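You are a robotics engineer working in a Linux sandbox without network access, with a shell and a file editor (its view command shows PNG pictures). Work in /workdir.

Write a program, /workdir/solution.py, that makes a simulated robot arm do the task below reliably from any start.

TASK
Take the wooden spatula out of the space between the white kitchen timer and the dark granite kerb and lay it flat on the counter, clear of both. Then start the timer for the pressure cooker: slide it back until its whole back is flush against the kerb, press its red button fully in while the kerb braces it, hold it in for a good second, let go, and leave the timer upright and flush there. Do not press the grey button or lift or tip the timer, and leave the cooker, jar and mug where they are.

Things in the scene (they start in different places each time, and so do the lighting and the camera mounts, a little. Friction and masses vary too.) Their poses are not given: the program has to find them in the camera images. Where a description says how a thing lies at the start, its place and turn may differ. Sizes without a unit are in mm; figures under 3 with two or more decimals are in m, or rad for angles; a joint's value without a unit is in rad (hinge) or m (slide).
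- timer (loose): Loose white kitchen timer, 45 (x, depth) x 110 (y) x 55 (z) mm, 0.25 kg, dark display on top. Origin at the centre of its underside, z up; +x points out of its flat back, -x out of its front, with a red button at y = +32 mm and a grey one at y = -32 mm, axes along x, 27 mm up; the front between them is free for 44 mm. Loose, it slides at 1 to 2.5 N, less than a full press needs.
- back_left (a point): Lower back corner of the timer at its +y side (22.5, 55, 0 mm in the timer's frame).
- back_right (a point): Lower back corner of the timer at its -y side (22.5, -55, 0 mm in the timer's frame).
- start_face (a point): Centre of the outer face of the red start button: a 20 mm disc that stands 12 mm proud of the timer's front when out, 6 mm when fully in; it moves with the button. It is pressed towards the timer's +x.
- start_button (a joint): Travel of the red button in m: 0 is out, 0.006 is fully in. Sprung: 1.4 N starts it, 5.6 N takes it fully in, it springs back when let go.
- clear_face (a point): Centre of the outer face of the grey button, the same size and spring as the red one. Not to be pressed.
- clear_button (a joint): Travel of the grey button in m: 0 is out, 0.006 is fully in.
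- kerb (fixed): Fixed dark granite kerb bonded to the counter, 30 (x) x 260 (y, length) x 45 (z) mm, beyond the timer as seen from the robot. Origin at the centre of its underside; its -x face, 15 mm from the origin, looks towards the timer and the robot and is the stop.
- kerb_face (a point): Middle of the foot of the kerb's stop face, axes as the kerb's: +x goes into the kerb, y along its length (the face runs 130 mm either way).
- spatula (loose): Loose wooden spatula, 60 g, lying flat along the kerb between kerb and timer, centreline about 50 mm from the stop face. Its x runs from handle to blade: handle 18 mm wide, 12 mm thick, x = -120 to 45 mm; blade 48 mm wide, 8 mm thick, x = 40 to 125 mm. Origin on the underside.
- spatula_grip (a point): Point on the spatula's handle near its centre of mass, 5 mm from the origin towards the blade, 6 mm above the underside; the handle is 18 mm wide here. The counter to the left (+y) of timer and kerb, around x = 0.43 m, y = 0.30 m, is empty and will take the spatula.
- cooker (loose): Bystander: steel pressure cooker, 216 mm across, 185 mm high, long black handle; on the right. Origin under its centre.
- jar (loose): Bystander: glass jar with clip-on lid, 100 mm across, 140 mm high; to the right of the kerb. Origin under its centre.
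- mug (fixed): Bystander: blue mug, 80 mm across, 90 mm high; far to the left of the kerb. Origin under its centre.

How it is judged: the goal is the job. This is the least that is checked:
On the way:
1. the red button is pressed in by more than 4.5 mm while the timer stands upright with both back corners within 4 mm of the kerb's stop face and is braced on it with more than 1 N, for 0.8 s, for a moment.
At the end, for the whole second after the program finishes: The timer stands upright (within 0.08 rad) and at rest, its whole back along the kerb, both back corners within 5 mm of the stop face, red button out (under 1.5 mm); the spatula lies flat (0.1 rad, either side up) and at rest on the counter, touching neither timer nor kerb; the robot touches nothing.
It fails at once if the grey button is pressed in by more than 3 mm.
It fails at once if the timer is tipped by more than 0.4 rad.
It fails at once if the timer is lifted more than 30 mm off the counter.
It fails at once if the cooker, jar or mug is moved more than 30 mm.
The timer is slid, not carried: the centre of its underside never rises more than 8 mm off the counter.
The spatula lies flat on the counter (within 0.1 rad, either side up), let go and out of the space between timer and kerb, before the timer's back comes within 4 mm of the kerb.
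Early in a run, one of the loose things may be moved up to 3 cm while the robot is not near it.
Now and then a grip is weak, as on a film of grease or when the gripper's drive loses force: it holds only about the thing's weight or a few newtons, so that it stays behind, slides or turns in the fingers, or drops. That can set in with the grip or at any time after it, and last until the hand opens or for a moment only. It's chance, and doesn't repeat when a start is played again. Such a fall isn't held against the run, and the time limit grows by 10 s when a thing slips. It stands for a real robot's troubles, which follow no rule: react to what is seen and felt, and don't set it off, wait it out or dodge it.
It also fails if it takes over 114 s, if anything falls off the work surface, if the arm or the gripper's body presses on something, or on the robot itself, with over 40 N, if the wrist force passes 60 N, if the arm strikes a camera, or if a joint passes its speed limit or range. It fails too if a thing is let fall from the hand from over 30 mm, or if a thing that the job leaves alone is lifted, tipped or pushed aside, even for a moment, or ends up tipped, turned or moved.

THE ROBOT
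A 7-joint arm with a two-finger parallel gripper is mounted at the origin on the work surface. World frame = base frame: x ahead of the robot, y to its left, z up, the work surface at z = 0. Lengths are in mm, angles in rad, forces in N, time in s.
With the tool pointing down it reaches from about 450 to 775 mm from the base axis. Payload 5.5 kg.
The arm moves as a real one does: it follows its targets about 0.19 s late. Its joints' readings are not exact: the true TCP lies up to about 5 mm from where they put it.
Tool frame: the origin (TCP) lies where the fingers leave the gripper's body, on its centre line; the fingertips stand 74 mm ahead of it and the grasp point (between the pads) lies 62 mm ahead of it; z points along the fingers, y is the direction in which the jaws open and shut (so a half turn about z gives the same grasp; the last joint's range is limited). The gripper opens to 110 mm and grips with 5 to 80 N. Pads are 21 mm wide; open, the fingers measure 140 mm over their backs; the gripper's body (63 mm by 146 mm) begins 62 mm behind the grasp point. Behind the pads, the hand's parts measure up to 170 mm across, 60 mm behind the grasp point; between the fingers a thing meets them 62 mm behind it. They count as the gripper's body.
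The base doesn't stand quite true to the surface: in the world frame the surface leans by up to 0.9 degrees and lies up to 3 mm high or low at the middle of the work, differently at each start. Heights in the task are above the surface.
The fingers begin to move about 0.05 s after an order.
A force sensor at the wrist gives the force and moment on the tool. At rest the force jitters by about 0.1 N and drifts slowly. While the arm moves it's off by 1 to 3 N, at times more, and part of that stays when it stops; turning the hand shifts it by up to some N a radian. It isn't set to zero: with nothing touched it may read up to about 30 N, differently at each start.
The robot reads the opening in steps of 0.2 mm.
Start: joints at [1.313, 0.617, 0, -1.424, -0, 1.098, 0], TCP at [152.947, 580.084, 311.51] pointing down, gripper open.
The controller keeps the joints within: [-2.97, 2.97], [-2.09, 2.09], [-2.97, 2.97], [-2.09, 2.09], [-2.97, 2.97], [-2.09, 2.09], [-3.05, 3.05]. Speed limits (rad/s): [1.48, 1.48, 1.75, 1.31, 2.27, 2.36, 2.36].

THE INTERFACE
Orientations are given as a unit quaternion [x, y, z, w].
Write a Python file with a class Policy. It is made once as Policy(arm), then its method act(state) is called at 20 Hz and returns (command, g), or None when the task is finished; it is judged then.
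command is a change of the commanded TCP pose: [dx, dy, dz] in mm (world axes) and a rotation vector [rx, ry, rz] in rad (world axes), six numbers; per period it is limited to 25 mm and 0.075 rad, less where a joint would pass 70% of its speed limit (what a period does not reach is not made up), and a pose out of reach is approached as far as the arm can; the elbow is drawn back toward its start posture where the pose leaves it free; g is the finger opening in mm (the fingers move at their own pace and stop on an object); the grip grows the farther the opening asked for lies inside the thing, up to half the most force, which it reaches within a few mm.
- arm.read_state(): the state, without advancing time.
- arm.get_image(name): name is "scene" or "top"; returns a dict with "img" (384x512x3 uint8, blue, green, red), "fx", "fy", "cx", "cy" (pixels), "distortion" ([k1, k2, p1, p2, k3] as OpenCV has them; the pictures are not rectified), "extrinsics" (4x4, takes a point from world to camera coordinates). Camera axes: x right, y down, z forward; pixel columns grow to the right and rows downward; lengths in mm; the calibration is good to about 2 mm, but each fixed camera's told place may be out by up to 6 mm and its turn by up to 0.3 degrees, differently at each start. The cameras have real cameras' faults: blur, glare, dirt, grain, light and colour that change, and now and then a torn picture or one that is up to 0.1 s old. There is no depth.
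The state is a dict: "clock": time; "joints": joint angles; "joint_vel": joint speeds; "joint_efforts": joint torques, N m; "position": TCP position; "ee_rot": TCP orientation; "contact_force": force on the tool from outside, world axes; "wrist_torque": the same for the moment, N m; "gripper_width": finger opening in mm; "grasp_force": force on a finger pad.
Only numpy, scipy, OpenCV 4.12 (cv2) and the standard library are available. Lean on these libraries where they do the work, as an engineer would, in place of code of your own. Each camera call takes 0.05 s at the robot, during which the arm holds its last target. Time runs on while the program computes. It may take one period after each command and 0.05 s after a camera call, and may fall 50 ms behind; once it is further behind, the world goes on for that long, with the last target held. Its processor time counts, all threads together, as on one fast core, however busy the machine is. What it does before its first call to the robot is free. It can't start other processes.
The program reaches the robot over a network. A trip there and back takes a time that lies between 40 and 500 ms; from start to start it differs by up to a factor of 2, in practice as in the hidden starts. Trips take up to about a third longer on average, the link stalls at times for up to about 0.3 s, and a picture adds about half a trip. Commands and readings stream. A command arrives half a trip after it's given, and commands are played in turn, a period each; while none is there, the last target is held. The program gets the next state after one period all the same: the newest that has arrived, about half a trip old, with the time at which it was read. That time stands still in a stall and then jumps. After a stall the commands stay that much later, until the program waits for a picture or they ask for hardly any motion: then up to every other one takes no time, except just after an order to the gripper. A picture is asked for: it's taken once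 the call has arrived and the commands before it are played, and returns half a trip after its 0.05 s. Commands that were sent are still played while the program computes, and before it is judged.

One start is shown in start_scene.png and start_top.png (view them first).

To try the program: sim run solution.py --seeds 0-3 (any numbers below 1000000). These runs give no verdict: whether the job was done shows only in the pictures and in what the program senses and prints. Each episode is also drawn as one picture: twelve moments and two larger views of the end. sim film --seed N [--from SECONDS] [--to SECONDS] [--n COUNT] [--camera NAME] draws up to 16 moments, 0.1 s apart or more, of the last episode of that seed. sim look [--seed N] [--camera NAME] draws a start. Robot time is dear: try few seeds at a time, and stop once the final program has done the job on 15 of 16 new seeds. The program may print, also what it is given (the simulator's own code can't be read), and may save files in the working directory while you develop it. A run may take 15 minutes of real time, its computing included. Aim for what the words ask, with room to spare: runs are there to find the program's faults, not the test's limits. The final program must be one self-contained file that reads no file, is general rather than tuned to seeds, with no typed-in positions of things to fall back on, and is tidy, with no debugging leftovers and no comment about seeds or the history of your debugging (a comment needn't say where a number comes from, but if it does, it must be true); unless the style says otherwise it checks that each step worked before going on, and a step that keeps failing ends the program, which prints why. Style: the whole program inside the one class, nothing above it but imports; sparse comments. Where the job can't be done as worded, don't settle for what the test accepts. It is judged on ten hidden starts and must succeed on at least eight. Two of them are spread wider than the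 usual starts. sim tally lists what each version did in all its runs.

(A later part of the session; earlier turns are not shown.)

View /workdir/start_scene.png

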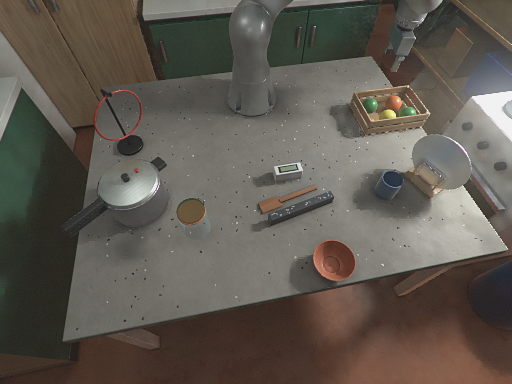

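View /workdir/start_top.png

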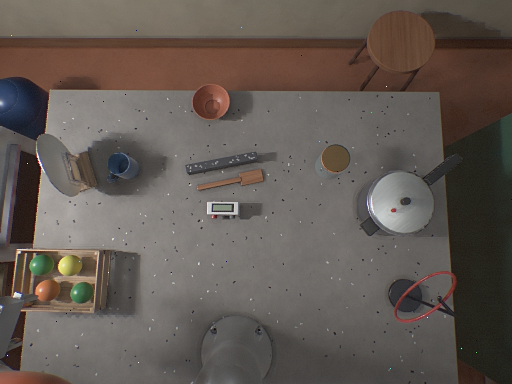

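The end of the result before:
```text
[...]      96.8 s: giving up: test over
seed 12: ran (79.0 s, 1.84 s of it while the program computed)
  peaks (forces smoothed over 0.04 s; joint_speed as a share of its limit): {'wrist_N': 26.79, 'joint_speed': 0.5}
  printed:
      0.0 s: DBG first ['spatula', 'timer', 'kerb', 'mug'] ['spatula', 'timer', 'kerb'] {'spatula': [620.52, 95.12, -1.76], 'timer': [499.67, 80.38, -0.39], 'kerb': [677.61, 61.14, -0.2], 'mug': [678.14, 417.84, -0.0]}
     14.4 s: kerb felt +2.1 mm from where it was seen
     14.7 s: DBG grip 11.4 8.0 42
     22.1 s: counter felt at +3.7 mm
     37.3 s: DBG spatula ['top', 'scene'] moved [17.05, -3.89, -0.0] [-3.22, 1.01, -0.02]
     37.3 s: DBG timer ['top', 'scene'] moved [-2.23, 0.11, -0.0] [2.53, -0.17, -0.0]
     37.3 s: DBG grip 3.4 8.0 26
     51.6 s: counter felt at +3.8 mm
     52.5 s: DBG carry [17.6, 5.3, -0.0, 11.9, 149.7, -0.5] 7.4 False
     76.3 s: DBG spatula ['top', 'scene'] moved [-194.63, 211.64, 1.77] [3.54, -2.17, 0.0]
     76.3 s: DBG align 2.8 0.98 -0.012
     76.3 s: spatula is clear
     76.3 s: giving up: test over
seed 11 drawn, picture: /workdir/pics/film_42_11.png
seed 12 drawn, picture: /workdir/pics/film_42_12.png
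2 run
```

```bash
cd /workdir; sim run solution.py --seeds 200-207
```

```text
seed 200: ran (87.03 s, 2.01 s of it while the program computed)
  peaks (forces smoothed over 0.04 s; joint_speed as a share of its limit): {'wrist_N': 27.0, 'joint_speed': 0.45}
  printed:
     18.6 s: kerb felt +7.1 mm from where it was seen
     28.2 s: counter felt at +3.6 mm
     52.6 s: spatula is clear
     71.2 s: timer is flush against the kerb
     79.5 s: red button stopped 5.6 mm proud, held with at least 9.5 N
     83.6 s: done
seed 201: ran (78.27 s, 1.84 s of it while the program computed)
  peaks (forces smoothed over 0.04 s; joint_speed as a share of its limit): {'wrist_N': 27.34, 'joint_speed': 0.5}
  printed:
     15.8 s: kerb felt +4.2 mm from where it was seen
     25.8 s: counter felt at +1.1 mm
     43.8 s: spatula is clear
     63.0 s: timer is flush against the kerb
     70.4 s: red button stopped 5.6 mm proud, held with at least 9.2 N
     75.2 s: done
seed 202: ran (83.83 s, 2.2 s of it while the program computed)
  peaks (forces smoothed over 0.04 s; joint_speed as a share of its limit): {'wrist_N': 28.74, 'joint_speed': 0.49}
  printed:
     14.8 s: kerb felt +2.9 mm from where it was seen
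     24.4 s: counter felt at +0.5 mm
     26.4 s: the spatula slipped out of the fingers
     33.0 s: counter felt at +0.5 mm
     50.3 s: spatula is clear
     69.1 s: timer is flush against the kerb
     76.2 s: red button stopped 5.8 mm proud, held with at least 9.3 N
     81.0 s: done
seed 203: ran (100.72 s, 2.08 s of it while the program computed)
  peaks (forces smoothed over 0.04 s; joint_speed as a share of its limit): {'wrist_N': 30.25, 'joint_speed': 0.5}
  printed:
     18.6 s: kerb felt +4.6 mm from where it was seen
     27.8 s: counter felt at +4.3 mm
     30.2 s: the spatula slipped out of the fingers
     37.9 s: counter felt at +4.3 mm
     63.0 s: spatula is clear
     83.9 s: timer is flush against the kerb
     92.4 s: red button stopped 5.6 mm proud, held with at least 9.9 N
     97.2 s: done
seed 204: ran (75.78 s, 1.94 s of it while the program computed)
  peaks (forces smoothed over 0.04 s; joint_speed as a share of its limit): {'wrist_N': 28.31, 'joint_speed': 0.5}
  printed:
     15.3 s: kerb felt +1.5 mm from where it was seen
     22.5 s: counter felt at +5.2 mm
     41.5 s: spatula is clear
     60.8 s: timer is flush against the kerb
     68.1 s: red button stopped 5.8 mm proud, held with at least 9.6 N
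     72.8 s: done
seed 205: ran (85.98 s, 1.89 s of it while the program computed)
  peaks (forces smoothed over 0.04 s; joint_speed as a share of its limit): {'wrist_N': 28.78, 'joint_speed': 0.5}
  printed:
     18.0 s: kerb felt +4.9 mm from where it was seen
     27.8 s: counter felt at +2.8 mm
     48.3 s: spatula is clear
     69.5 s: timer is flush against the kerb
     77.2 s: red button stopped 5.7 mm proud, held with at least 9.8 N
     82.7 s: done
seed 206: ran (79.07 s, 1.84 s of it while the program computed)
  peaks (forces smoothed over 0.04 s; joint_speed as a share of its limit): {'wrist_N': 28.77, 'joint_speed': 0.5}
  printed:
     15.9 s: kerb felt +5.9 mm from where it was seen
     26.1 s: counter felt at +0.4 mm
     45.6 s: spatula is clear
     64.1 s: timer is flush against the kerb
     71.5 s: red button stopped 5.6 mm proud, held with at least 9.3 N
     76.2 s: done
seed 207: ran (93.12 s, 2.09 s of it while the program computed)
  peaks (forces smoothed over 0.04 s; joint_speed as a share of its limit): {'wrist_N': 29.26, 'joint_speed': 0.48}
  printed:
     19.3 s: kerb felt +9.5 mm from where it was seen
     28.7 s: counter felt at +3.7 mm
     30.9 s: the spatula slipped out of the fingers
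     38.5 s: counter felt at +3.7 mm
     57.1 s: spatula is clear
     77.1 s: timer is flush against the kerb
     85.0 s: red button stopped 6.0 mm proud, held with at least 9.2 N
     89.8 s: done
seed 200 drawn, picture: /workdir/pics/film_50_200.png
seed 201 drawn, picture: /workdir/pics/film_50_201.png
seed 202 drawn, picture: /workdir/pics/film_50_202.png
seed 203 drawn, picture: /workdir/pics/film_50_203.png
seed 204 drawn, picture: /workdir/pics/film_50_204.png
seed 205 drawn, picture: /workdir/pics/film_50_205.png
seed 206 drawn, picture: /workdir/pics/film_50_206.png
seed 207 drawn, picture: /workdir/pics/film_50_207.png
8 run
```

```bash
cd /workdir; sim run solution.py --seeds 208-215; python3 - <<'E'
import cv2,glob,numpy as np
T=[]
for s in range(200,216):
    im=cv2.imread(glob.glob(f'/workdir/pics/film_*_{s}.png')[0])[675:,:600][80:360,70:500]
    T.append(cv2.putText(im.copy(),str(s),(5,20),0,.7,(0,255,255),2))
cv2.imwrite('/workdir/pics/ends.png',np.vstack([np.hstack(T[i:i+4]) for i in range(0,16,4)]))
E
```

View /workdir/pics/ends.png

```text
seed 208: ran (81.32 s, 1.92 s of it while the program computed)
  peaks (forces smoothed over 0.04 s; joint_speed as a share of its limit): {'wrist_N': 30.05, 'joint_speed': 0.51}
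  printed:
     17.7 s: kerb felt +4.7 mm from where it was seen
     27.1 s: counter felt at +2.9 mm
     46.1 s: spatula is clear
     65.5 s: timer is flush against the kerb
     73.2 s: red button stopped 6.0 mm proud, held with at least 9.8 N
     78.2 s: done
seed 209: ran (94.16 s, 2.16 s of it while the program computed)
  peaks (forces smoothed over 0.04 s; joint_speed as a share of its limit): {'wrist_N': 28.59, 'joint_speed': 0.5}
  printed:
     17.7 s: kerb felt +4.4 mm from where it was seen
     27.2 s: counter felt at +3.1 mm
     29.6 s: the spatula slipped out of the fingers
     37.0 s: counter felt at +3.1 mm
     57.5 s: spatula is clear
     77.9 s: timer is flush against the kerb
     85.9 s: red button stopped 6.0 mm proud, held with at least 9.2 N
     90.8 s: done
seed 210: ran (94.68 s, 2.24 s of it while the program computed)
  peaks (forces smoothed over 0.04 s; joint_speed as a share of its limit): {'wrist_N': 27.32, 'joint_speed': 0.51}
  printed:
     15.5 s: kerb felt +6.3 mm from where it was seen
     25.0 s: counter felt at +0.3 mm
     27.1 s: the spatula slipped out of the fingers
     33.6 s: counter felt at +0.3 mm
     35.5 s: the spatula slipped out of the fingers
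     42.0 s: counter felt at +0.3 mm
     61.5 s: spatula is clear
     80.1 s: timer is flush against the kerb
     87.3 s: red button stopped 5.8 mm proud, held with at least 10.1 N
     91.8 s: done
seed 211: ran (81.55 s, 1.94 s of it while the program computed)
  peaks (forces smoothed over 0.04 s; joint_speed as a share of its limit): {'wrist_N': 28.74, 'joint_speed': 0.51}
  printed:
     18.2 s: kerb felt +10.5 mm from where it was seen
     28.1 s: counter felt at +1.6 mm
     47.1 s: spatula is clear
     66.4 s: timer is flush against the kerb
     73.7 s: red button stopped 5.8 mm proud, held with at least 9.4 N
     78.6 s: done
seed 212: ran (95.76 s, 2.06 s of it while the program computed)
  peaks (forces smoothed over 0.04 s; joint_speed as a share of its limit): {'wrist_N': 29.29, 'joint_speed': 0.5}
  printed:
     16.8 s: kerb felt +2.7 mm from where it was seen
     24.4 s: counter felt at +6.1 mm
     26.6 s: the spatula slipped out of the fingers
     34.0 s: counter felt at +6.1 mm
     59.3 s: spatula is clear
     79.7 s: timer is flush against the kerb
     87.4 s: red button stopped 5.5 mm proud, held with at least 9.6 N
     92.5 s: done
seed 213: ran (76.94 s, 1.99 s of it while the program computed)
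  peaks (forces smoothed over 0.04 s; joint_speed as a share of its limit): {'wrist_N': 29.07, 'joint_speed': 0.5}
  printed:
     16.7 s: kerb felt +7.3 mm from where it was seen
     24.1 s: counter felt at +4.6 mm
     43.9 s: spatula is clear
     62.2 s: timer is flush against the kerb
     69.4 s: red button stopped 5.6 mm proud, held with at least 10.1 N
     74.1 s: done
seed 214: ran (76.44 s, 1.88 s of it while the program computed)
  peaks (forces smoothed over 0.04 s; joint_speed as a share of its limit): {'wrist_N': 29.19, 'joint_speed': 0.5}
  printed:
     15.9 s: kerb felt +5.8 mm from where it was seen
     23.5 s: counter felt at +4.4 mm
     43.0 s: spatula is clear
     61.7 s: timer is flush against the kerb
     68.5 s: red button stopped 5.5 mm proud, held with at least 10.3 N
     73.7 s: done
seed 215: ran (78.85 s, 1.97 s of it while the program computed)
  peaks (forces smoothed over 0.04 s; joint_speed as a share of its limit): {'wrist_N': 25.91, 'joint_speed': 0.57}
  printed:
     15.8 s: kerb felt +1.8 mm from where it was seen
     24.8 s: counter felt at +2.5 mm
     45.0 s: spatula is clear
     63.6 s: timer is flush against the kerb
     70.6 s: red button stopped 6.0 mm proud, held with at least 9.0 N
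     76.0 s: done
seed 208 drawn, picture: /workdir/pics/film_58_208.png
seed 209 drawn, picture: /workdir/pics/film_58_209.png
seed 210 drawn, picture: /workdir/pics/film_58_210.png
seed 211 drawn, picture: /workdir/pics/film_58_211.png
seed 212 drawn, picture: /workdir/pics/film_58_212.png
seed 213 drawn, picture: /workdir/pics/film_58_213.png
seed 214 drawn, picture: /workdir/pics/film_58_214.png
seed 215 drawn, picture: /workdir/pics/film_58_215.png
8 run
```

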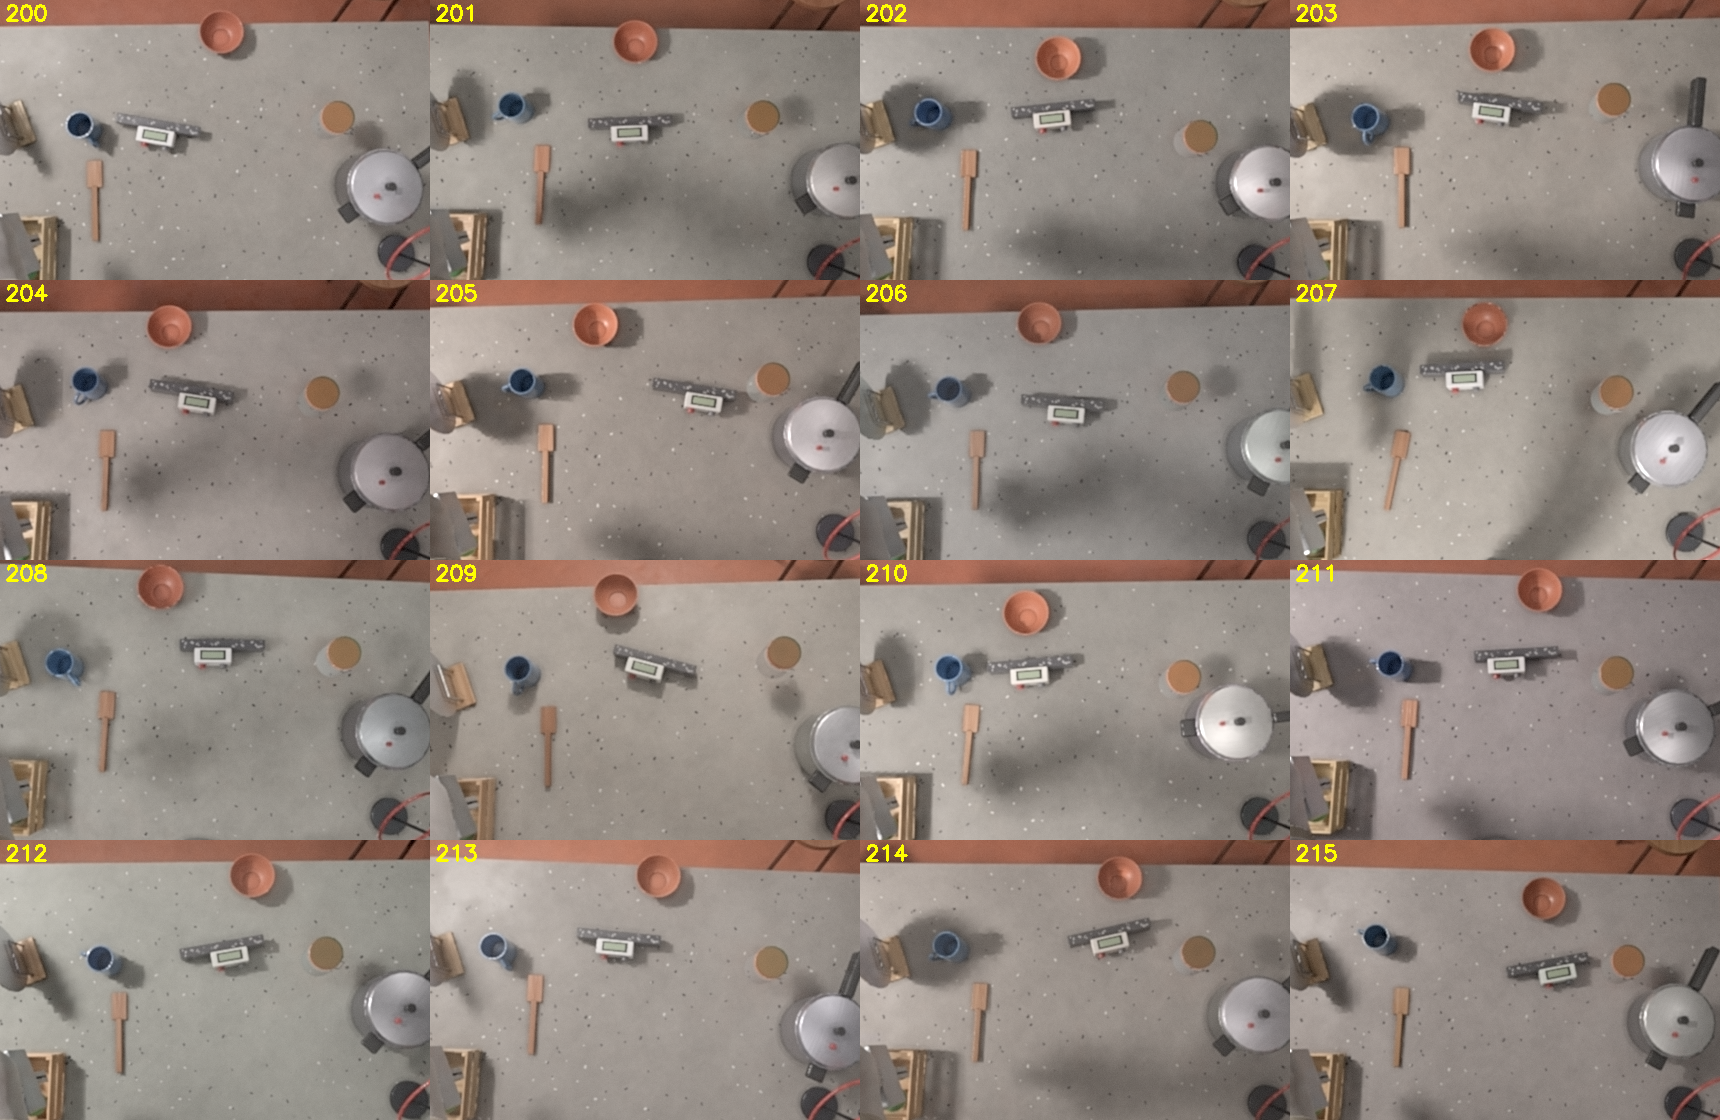

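```bash
cd /workdir; for a in "202 26.4" "203 30.2" "207 30.9" "209 29.6" "210 27.1" "210 35.5" "212 26.6"; do set -- $a; sim film --seed $1 --from $(python3 -c "print($2-0.2)") --to $(python3 -c "print($2+1.6)") --n 2 --camera scene; done > films.txt; cat films.txt; python3 - <<'E'
import cv2,numpy as np
I=[cv2.imread(l.split()[-1]) for l in open('/workdir/films.txt')]
print(I[0].shape)
I.append(0*I[0])
cv2.imwrite('/workdir/pics/slips.png',np.vstack([np.hstack(I[i:i+2]) for i in range(0,8,2)]))
E
sim tally
```

View /workdir/pics/slips.png

```text
picture: /workdir/pics/part_2_202.png
picture: /workdir/pics/part_3_203.png
picture: /workdir/pics/part_4_207.png
picture: /workdir/pics/part_5_209.png
picture: /workdir/pics/part_6_210.png
picture: /workdir/pics/part_7_210.png
picture: /workdir/pics/part_8_212.png
(450, 1200, 3)
versions 1-2: 20 runs
version 3, probe.py: 1 runs, on seeds 4; peak wrist force 60 N, highest fall 0 mm, largest shift of a thing to be left alone 0 mm
version 4, probe.py: 1 runs, on seeds 4; peak wrist force 16 N, highest fall 0 mm, largest shift of a thing to be left alone 0 mm
version 5, probe2.py: 1 runs, on seeds 4; peak wrist force 36 N, highest fall 0 mm, largest shift of a thing to be left alone 0 mm
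version 6, probe2.py: 1 runs, on seeds 4; peak wrist force 56 N, highest fall 0 mm, largest shift of a thing to be left alone 0 mm
version 7, solution.py: 2 runs, on seeds 0-1; peak wrist force 24 N, highest fall 0 mm, largest shift of a thing to be left alone 0 mm
version 8, solution.py: 6 runs, on seeds 2-7; peak wrist force 31 N, highest fall 0 mm, largest shift of a thing to be left alone 0 mm
version 9, t_a.py: 2 runs, on seeds 8-9; peak wrist force 38 N, highest fall 10 mm, largest shift of a thing to be left alone 0 mm
version 10, t_b.py: 1 runs, on seeds 10; peak wrist force 27 N, highest fall 2 mm, largest shift of a thing to be left alone 0 mm
version 11, t_a.py: 1 runs, on seeds 8; peak wrist force 28 N, highest fall 8 mm, largest shift of a thing to be left alone 0 mm
version 12, solution.py: 4 runs, on seeds 100-103; peak wrist force 30 N, highest fall 0 mm, largest shift of a thing to be left alone 0 mm
version 13, t_c.py: 2 runs, on seeds 11-12; peak wrist force 27 N, highest fall 0 mm, largest shift of a thing to be left alone 0 mm
version 14, solution.py as it stands: 16 runs, on seeds 200-215; peak wrist force 30 N, highest fall 0 mm, largest shift of a thing to be left alone 0 mm
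```

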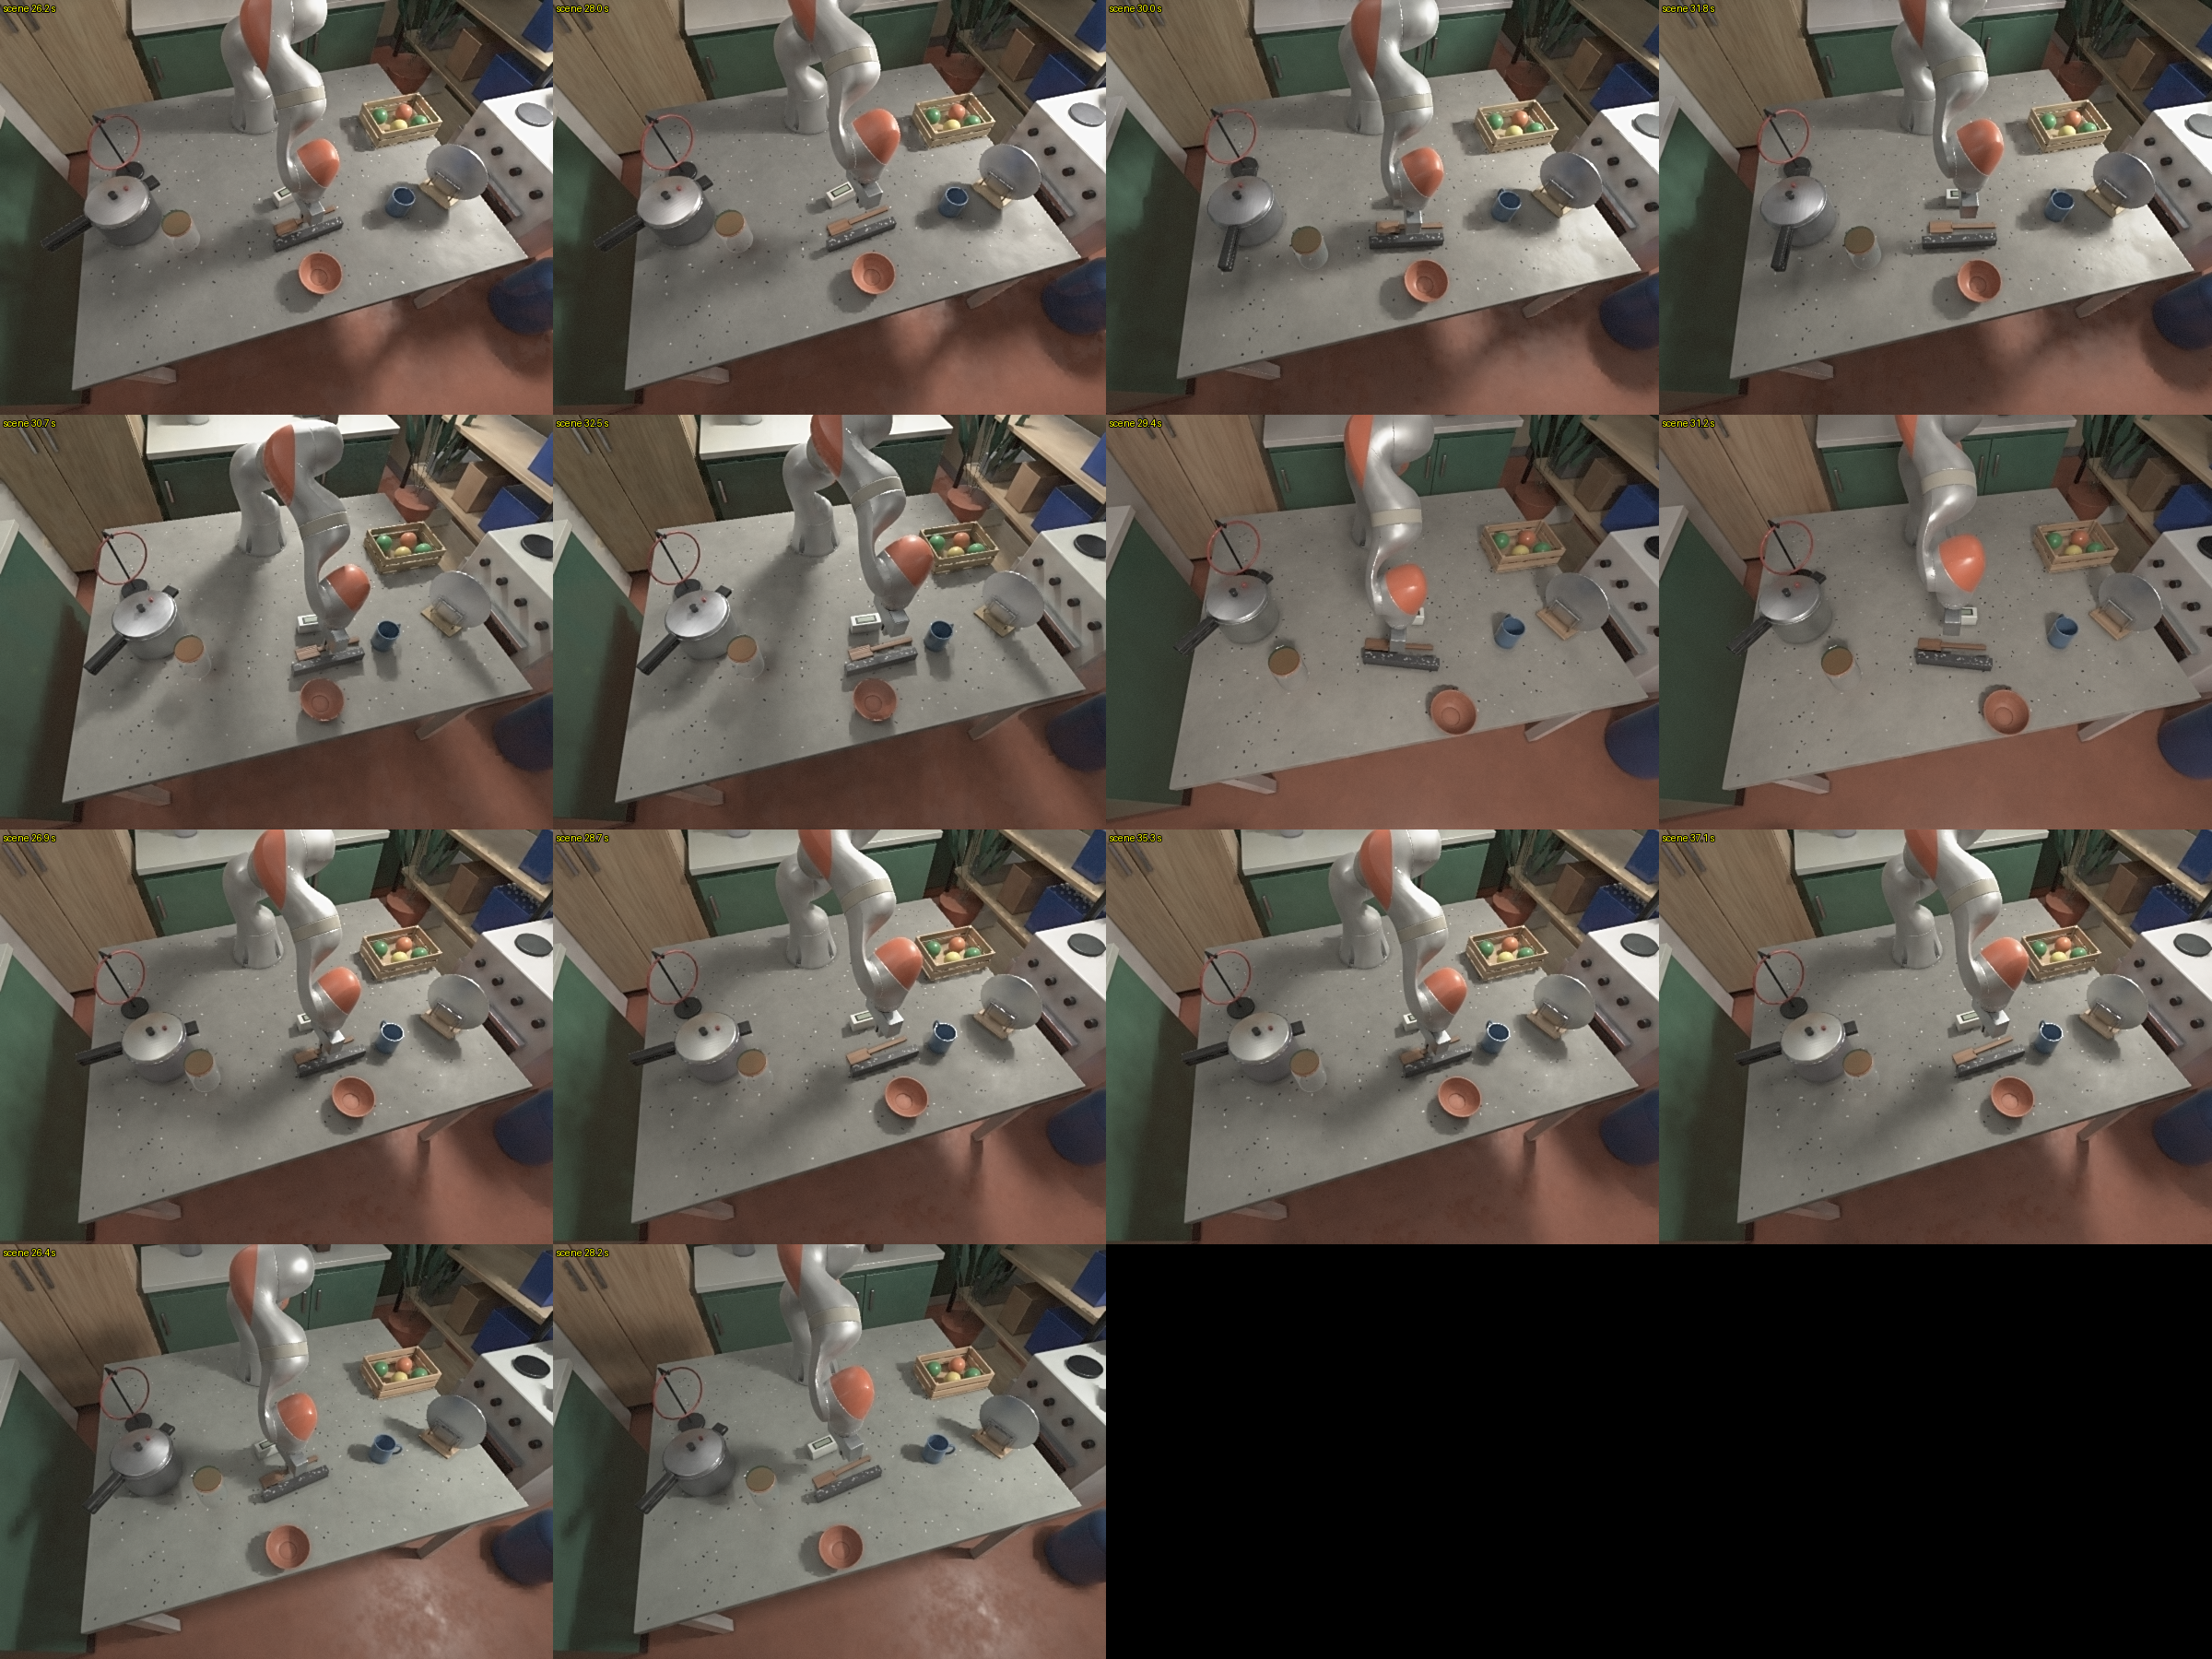

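```bash
cd /workdir; grep -nE "DBG|seed|open\(|pickle" solution.py; grep -n "#" solution.py; sed -n 1,66p solution.py; sed -n '/def first_look/,/def match/p' solution.py; mkdir -p dev; mv cap.py core.py crops.py dbg.py inj.txt kerb*.py probe*.py rect.py t_?.py tv*.py vis.py films.txt data dev/; rm -rf __pycache__; ls
```

```text
23:    # The arm is stiff and its readings are late, so near contact the command may lead them by this much only.
33:    # Height of the matched plane, half sizes of the template, yaws to try, least score.
40:    # The pale flecks on the kerb's top, in its own frame: unlike its outline, they don't merge with shadows.
43:    # Outlines (x0, x1, y0, y1); the timer's includes its buttons.
75:    # The job
97:        # Things may be moved until the hand is near, so look again on the way in.
147:        # In a tight gap a finger might land on the handle, so the feeling starts above that.
239:    # Checks
258:    # Planning
347:    # Frames
372:    # Motion
384:        # Close to the base the hand leans, which keeps the wrist within reach.
474:    # Vision
482:            # The scene camera looks in at a slant, which makes it the poorer judge of x.
import cv2
import numpy as np
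from scipy.optimize import differential_evolution, minimize
from scipy.spatial.transform import Rotation


class Policy:
    """Clears the spatula away, slides the timer against the kerb and presses its red button.

    Poses are (x, y, yaw) in mm and rad, as the cameras see them. The hand is steered by the
    point between its fingertips. The steps are generators that yield one command per period.
    """

    DT = 0.05
    FINGER_LENGTH = 74.0
    FINGER_THICKNESS = 15.0
    INNER_REACH, OUTER_REACH = 424.0, 720.0
    PARK = (290.0, 430.0, 200.0)
    FREE_SPOT = (430.0, 300.0)
    SEARCH_CENTRE, SEARCH_REACH = (530.0, 100.0), 330
    UP = np.array([0.0, 0.0, 1.0])

    # The arm is stiff and its readings are late, so near contact the command may lead them by this much only.
    LEAD_DOWN, LEAD_LAYING, LEAD_SIDEWAYS = 0.7, 0.8, 1.6

    GRIP_X, GRIP_HEIGHT = 8.0, 2.5
    LOW_CARRY, HIGH_CARRY = 16.0, 105.0
    KERB_FACE = -15.0
    TIMER_HALF_DEPTH = 22.5
    RED_Y, BUTTON_OUT, BUTTON_IN = 32.0, 12.0, 6.0
    PUSH_HEIGHT = 9.0

    # Height of the matched plane, half sizes of the template, yaws to try, least score.
    LOOKS = {
        "timer": (56, (24, 56), np.arange(-1.2, 1.21, 0.08), 0.68),
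        "spatula": (7, (136, 36), np.arange(-np.pi, np.pi, 0.1), 0.72),
        "kerb": (45, (13, 128), np.arange(-0.75, 0.76, 0.03), 0.53),
        "mug": (55, (70, 70), [0.0], 0.65),
    }
    # The pale flecks on the kerb's top, in its own frame: unlike its outline, they don't merge with shadows.
    FLECKS = [(4, 93), (0, 21), (7, -89), (1, 112), (-6, -32), (-2, -60), (-7, -108), (4, 14),
              (-2, -101), (8, 120), (-1, -42), (0, 77), (-6, -116), (-10, 116), (-5, 72)]
    # Outlines (x0, x1, y0, y1); the timer's includes its buttons.
    TIMER_BOX, KERB_BOX = (-34.5, 22.5, -55, 55), (-15, 15, -130, 130)
    HANDLE_BOX, BLADE_BOX = (-120, 45, -9, 9), (40, 125, -24, 24)
    SPATULA_RIM = np.array([(x, y) for x in np.linspace(-120, 20, 6) for y in (-9, 9)]
                           + [(x, y) for x in np.linspace(40, 125, 4) for y in (-24, 24)])

    def __init__(self, arm):
        cv2.setNumThreads(1)
        self.arm = arm
        self.drawings = self.draw_things()
        self.poses = {}
        self.camera_bias = {"top": np.zeros(3), "scene": np.zeros(3)}
        self.hand_offset = np.zeros(2)
        self.touched = None
        self.last_gripped = -np.inf
        self.opening = 110.0
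        self.steps = self.job()

    def act(self, state):
        self.state = state
        if state["grasp_force"] > 0.02:
            self.last_gripped = state["clock"]
        try:
            command = next(self.steps, None)
    def first_look(self):
        """Find everything, and from that how the two cameras disagree."""
        names = ("spatula", "timer", "kerb")
        top, scene = self.sight("top", (*names, "mug")), self.sight("scene", names)
        gaps = [self.difference(scene[name], top[name]) for name in names if name in top and name in scene]
        if gaps:
            # The scene camera looks in at a slant, which makes it the poorer judge of x.
            gap, trust = np.median(gaps, axis=0), np.array([0.25, 0.5, 0.2])
            self.camera_bias = {"top": trust * gap, "scene": (trust - 1) * gap}
        self.merge(top=top, scene=scene)
        missing = [name for name in names if name not in self.poses]
        if missing:
            raise RuntimeError(f"can't find the {' or '.join(missing)}")

    def survey(self, *names):
        """Look with both cameras, the arm out of their way."""
        yield from self.travel(np.array(self.PARK), 2.0)
        for _ in range(3):
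            if self.merge(top=self.sight("top", names), scene=self.sight("scene", names)) == set(names):
                return
            yield np.zeros(6)
        raise RuntimeError(f"lost sight of the {' or '.join(names)}")

    def glance(self, *names):
        """Look past the hand with the scene camera; step aside only if that fails."""
        if self.merge(scene=self.sight("scene", names)) != set(names):
            yield from self.survey(*names)

    def merge(self, **sights):
        """Update the poses from what the cameras saw; the first camera wins if they disagree."""
        found = {}
        for camera, seen in sights.items():
            for name, pose in seen.items():
                found.setdefault(name, []).append(pose + self.camera_bias[camera])
        for name, poses in found.items():
            change = self.difference(poses[-1], poses[0])
            self.poses[name] = poses[0] + (0.4 * change if np.abs(change / (8, 8, 0.08)).max() < 1 else 0)
        return set(found)

    def sight(self, camera, names):
        """The poses on which two pictures agree."""
        seen, last = {}, {}
        for _ in range(4):
            frame = self.arm.get_image(camera)
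            for name in names:
                pose = None if name in seen else self.match(name, frame)
                if pose is None:
                    continue
                if name in last:
                    change = self.difference(pose, last[name])
                    if np.abs(change / (2.5, 2.5, 0.04)).max() < 1:
                        seen[name] = pose - change / 2
                last[name] = pose
            if len(seen) == len(names):
                break
        return seen

    def match(self, name, frame):
dev
pics
solution.py
start_scene.png
start_top.png
```

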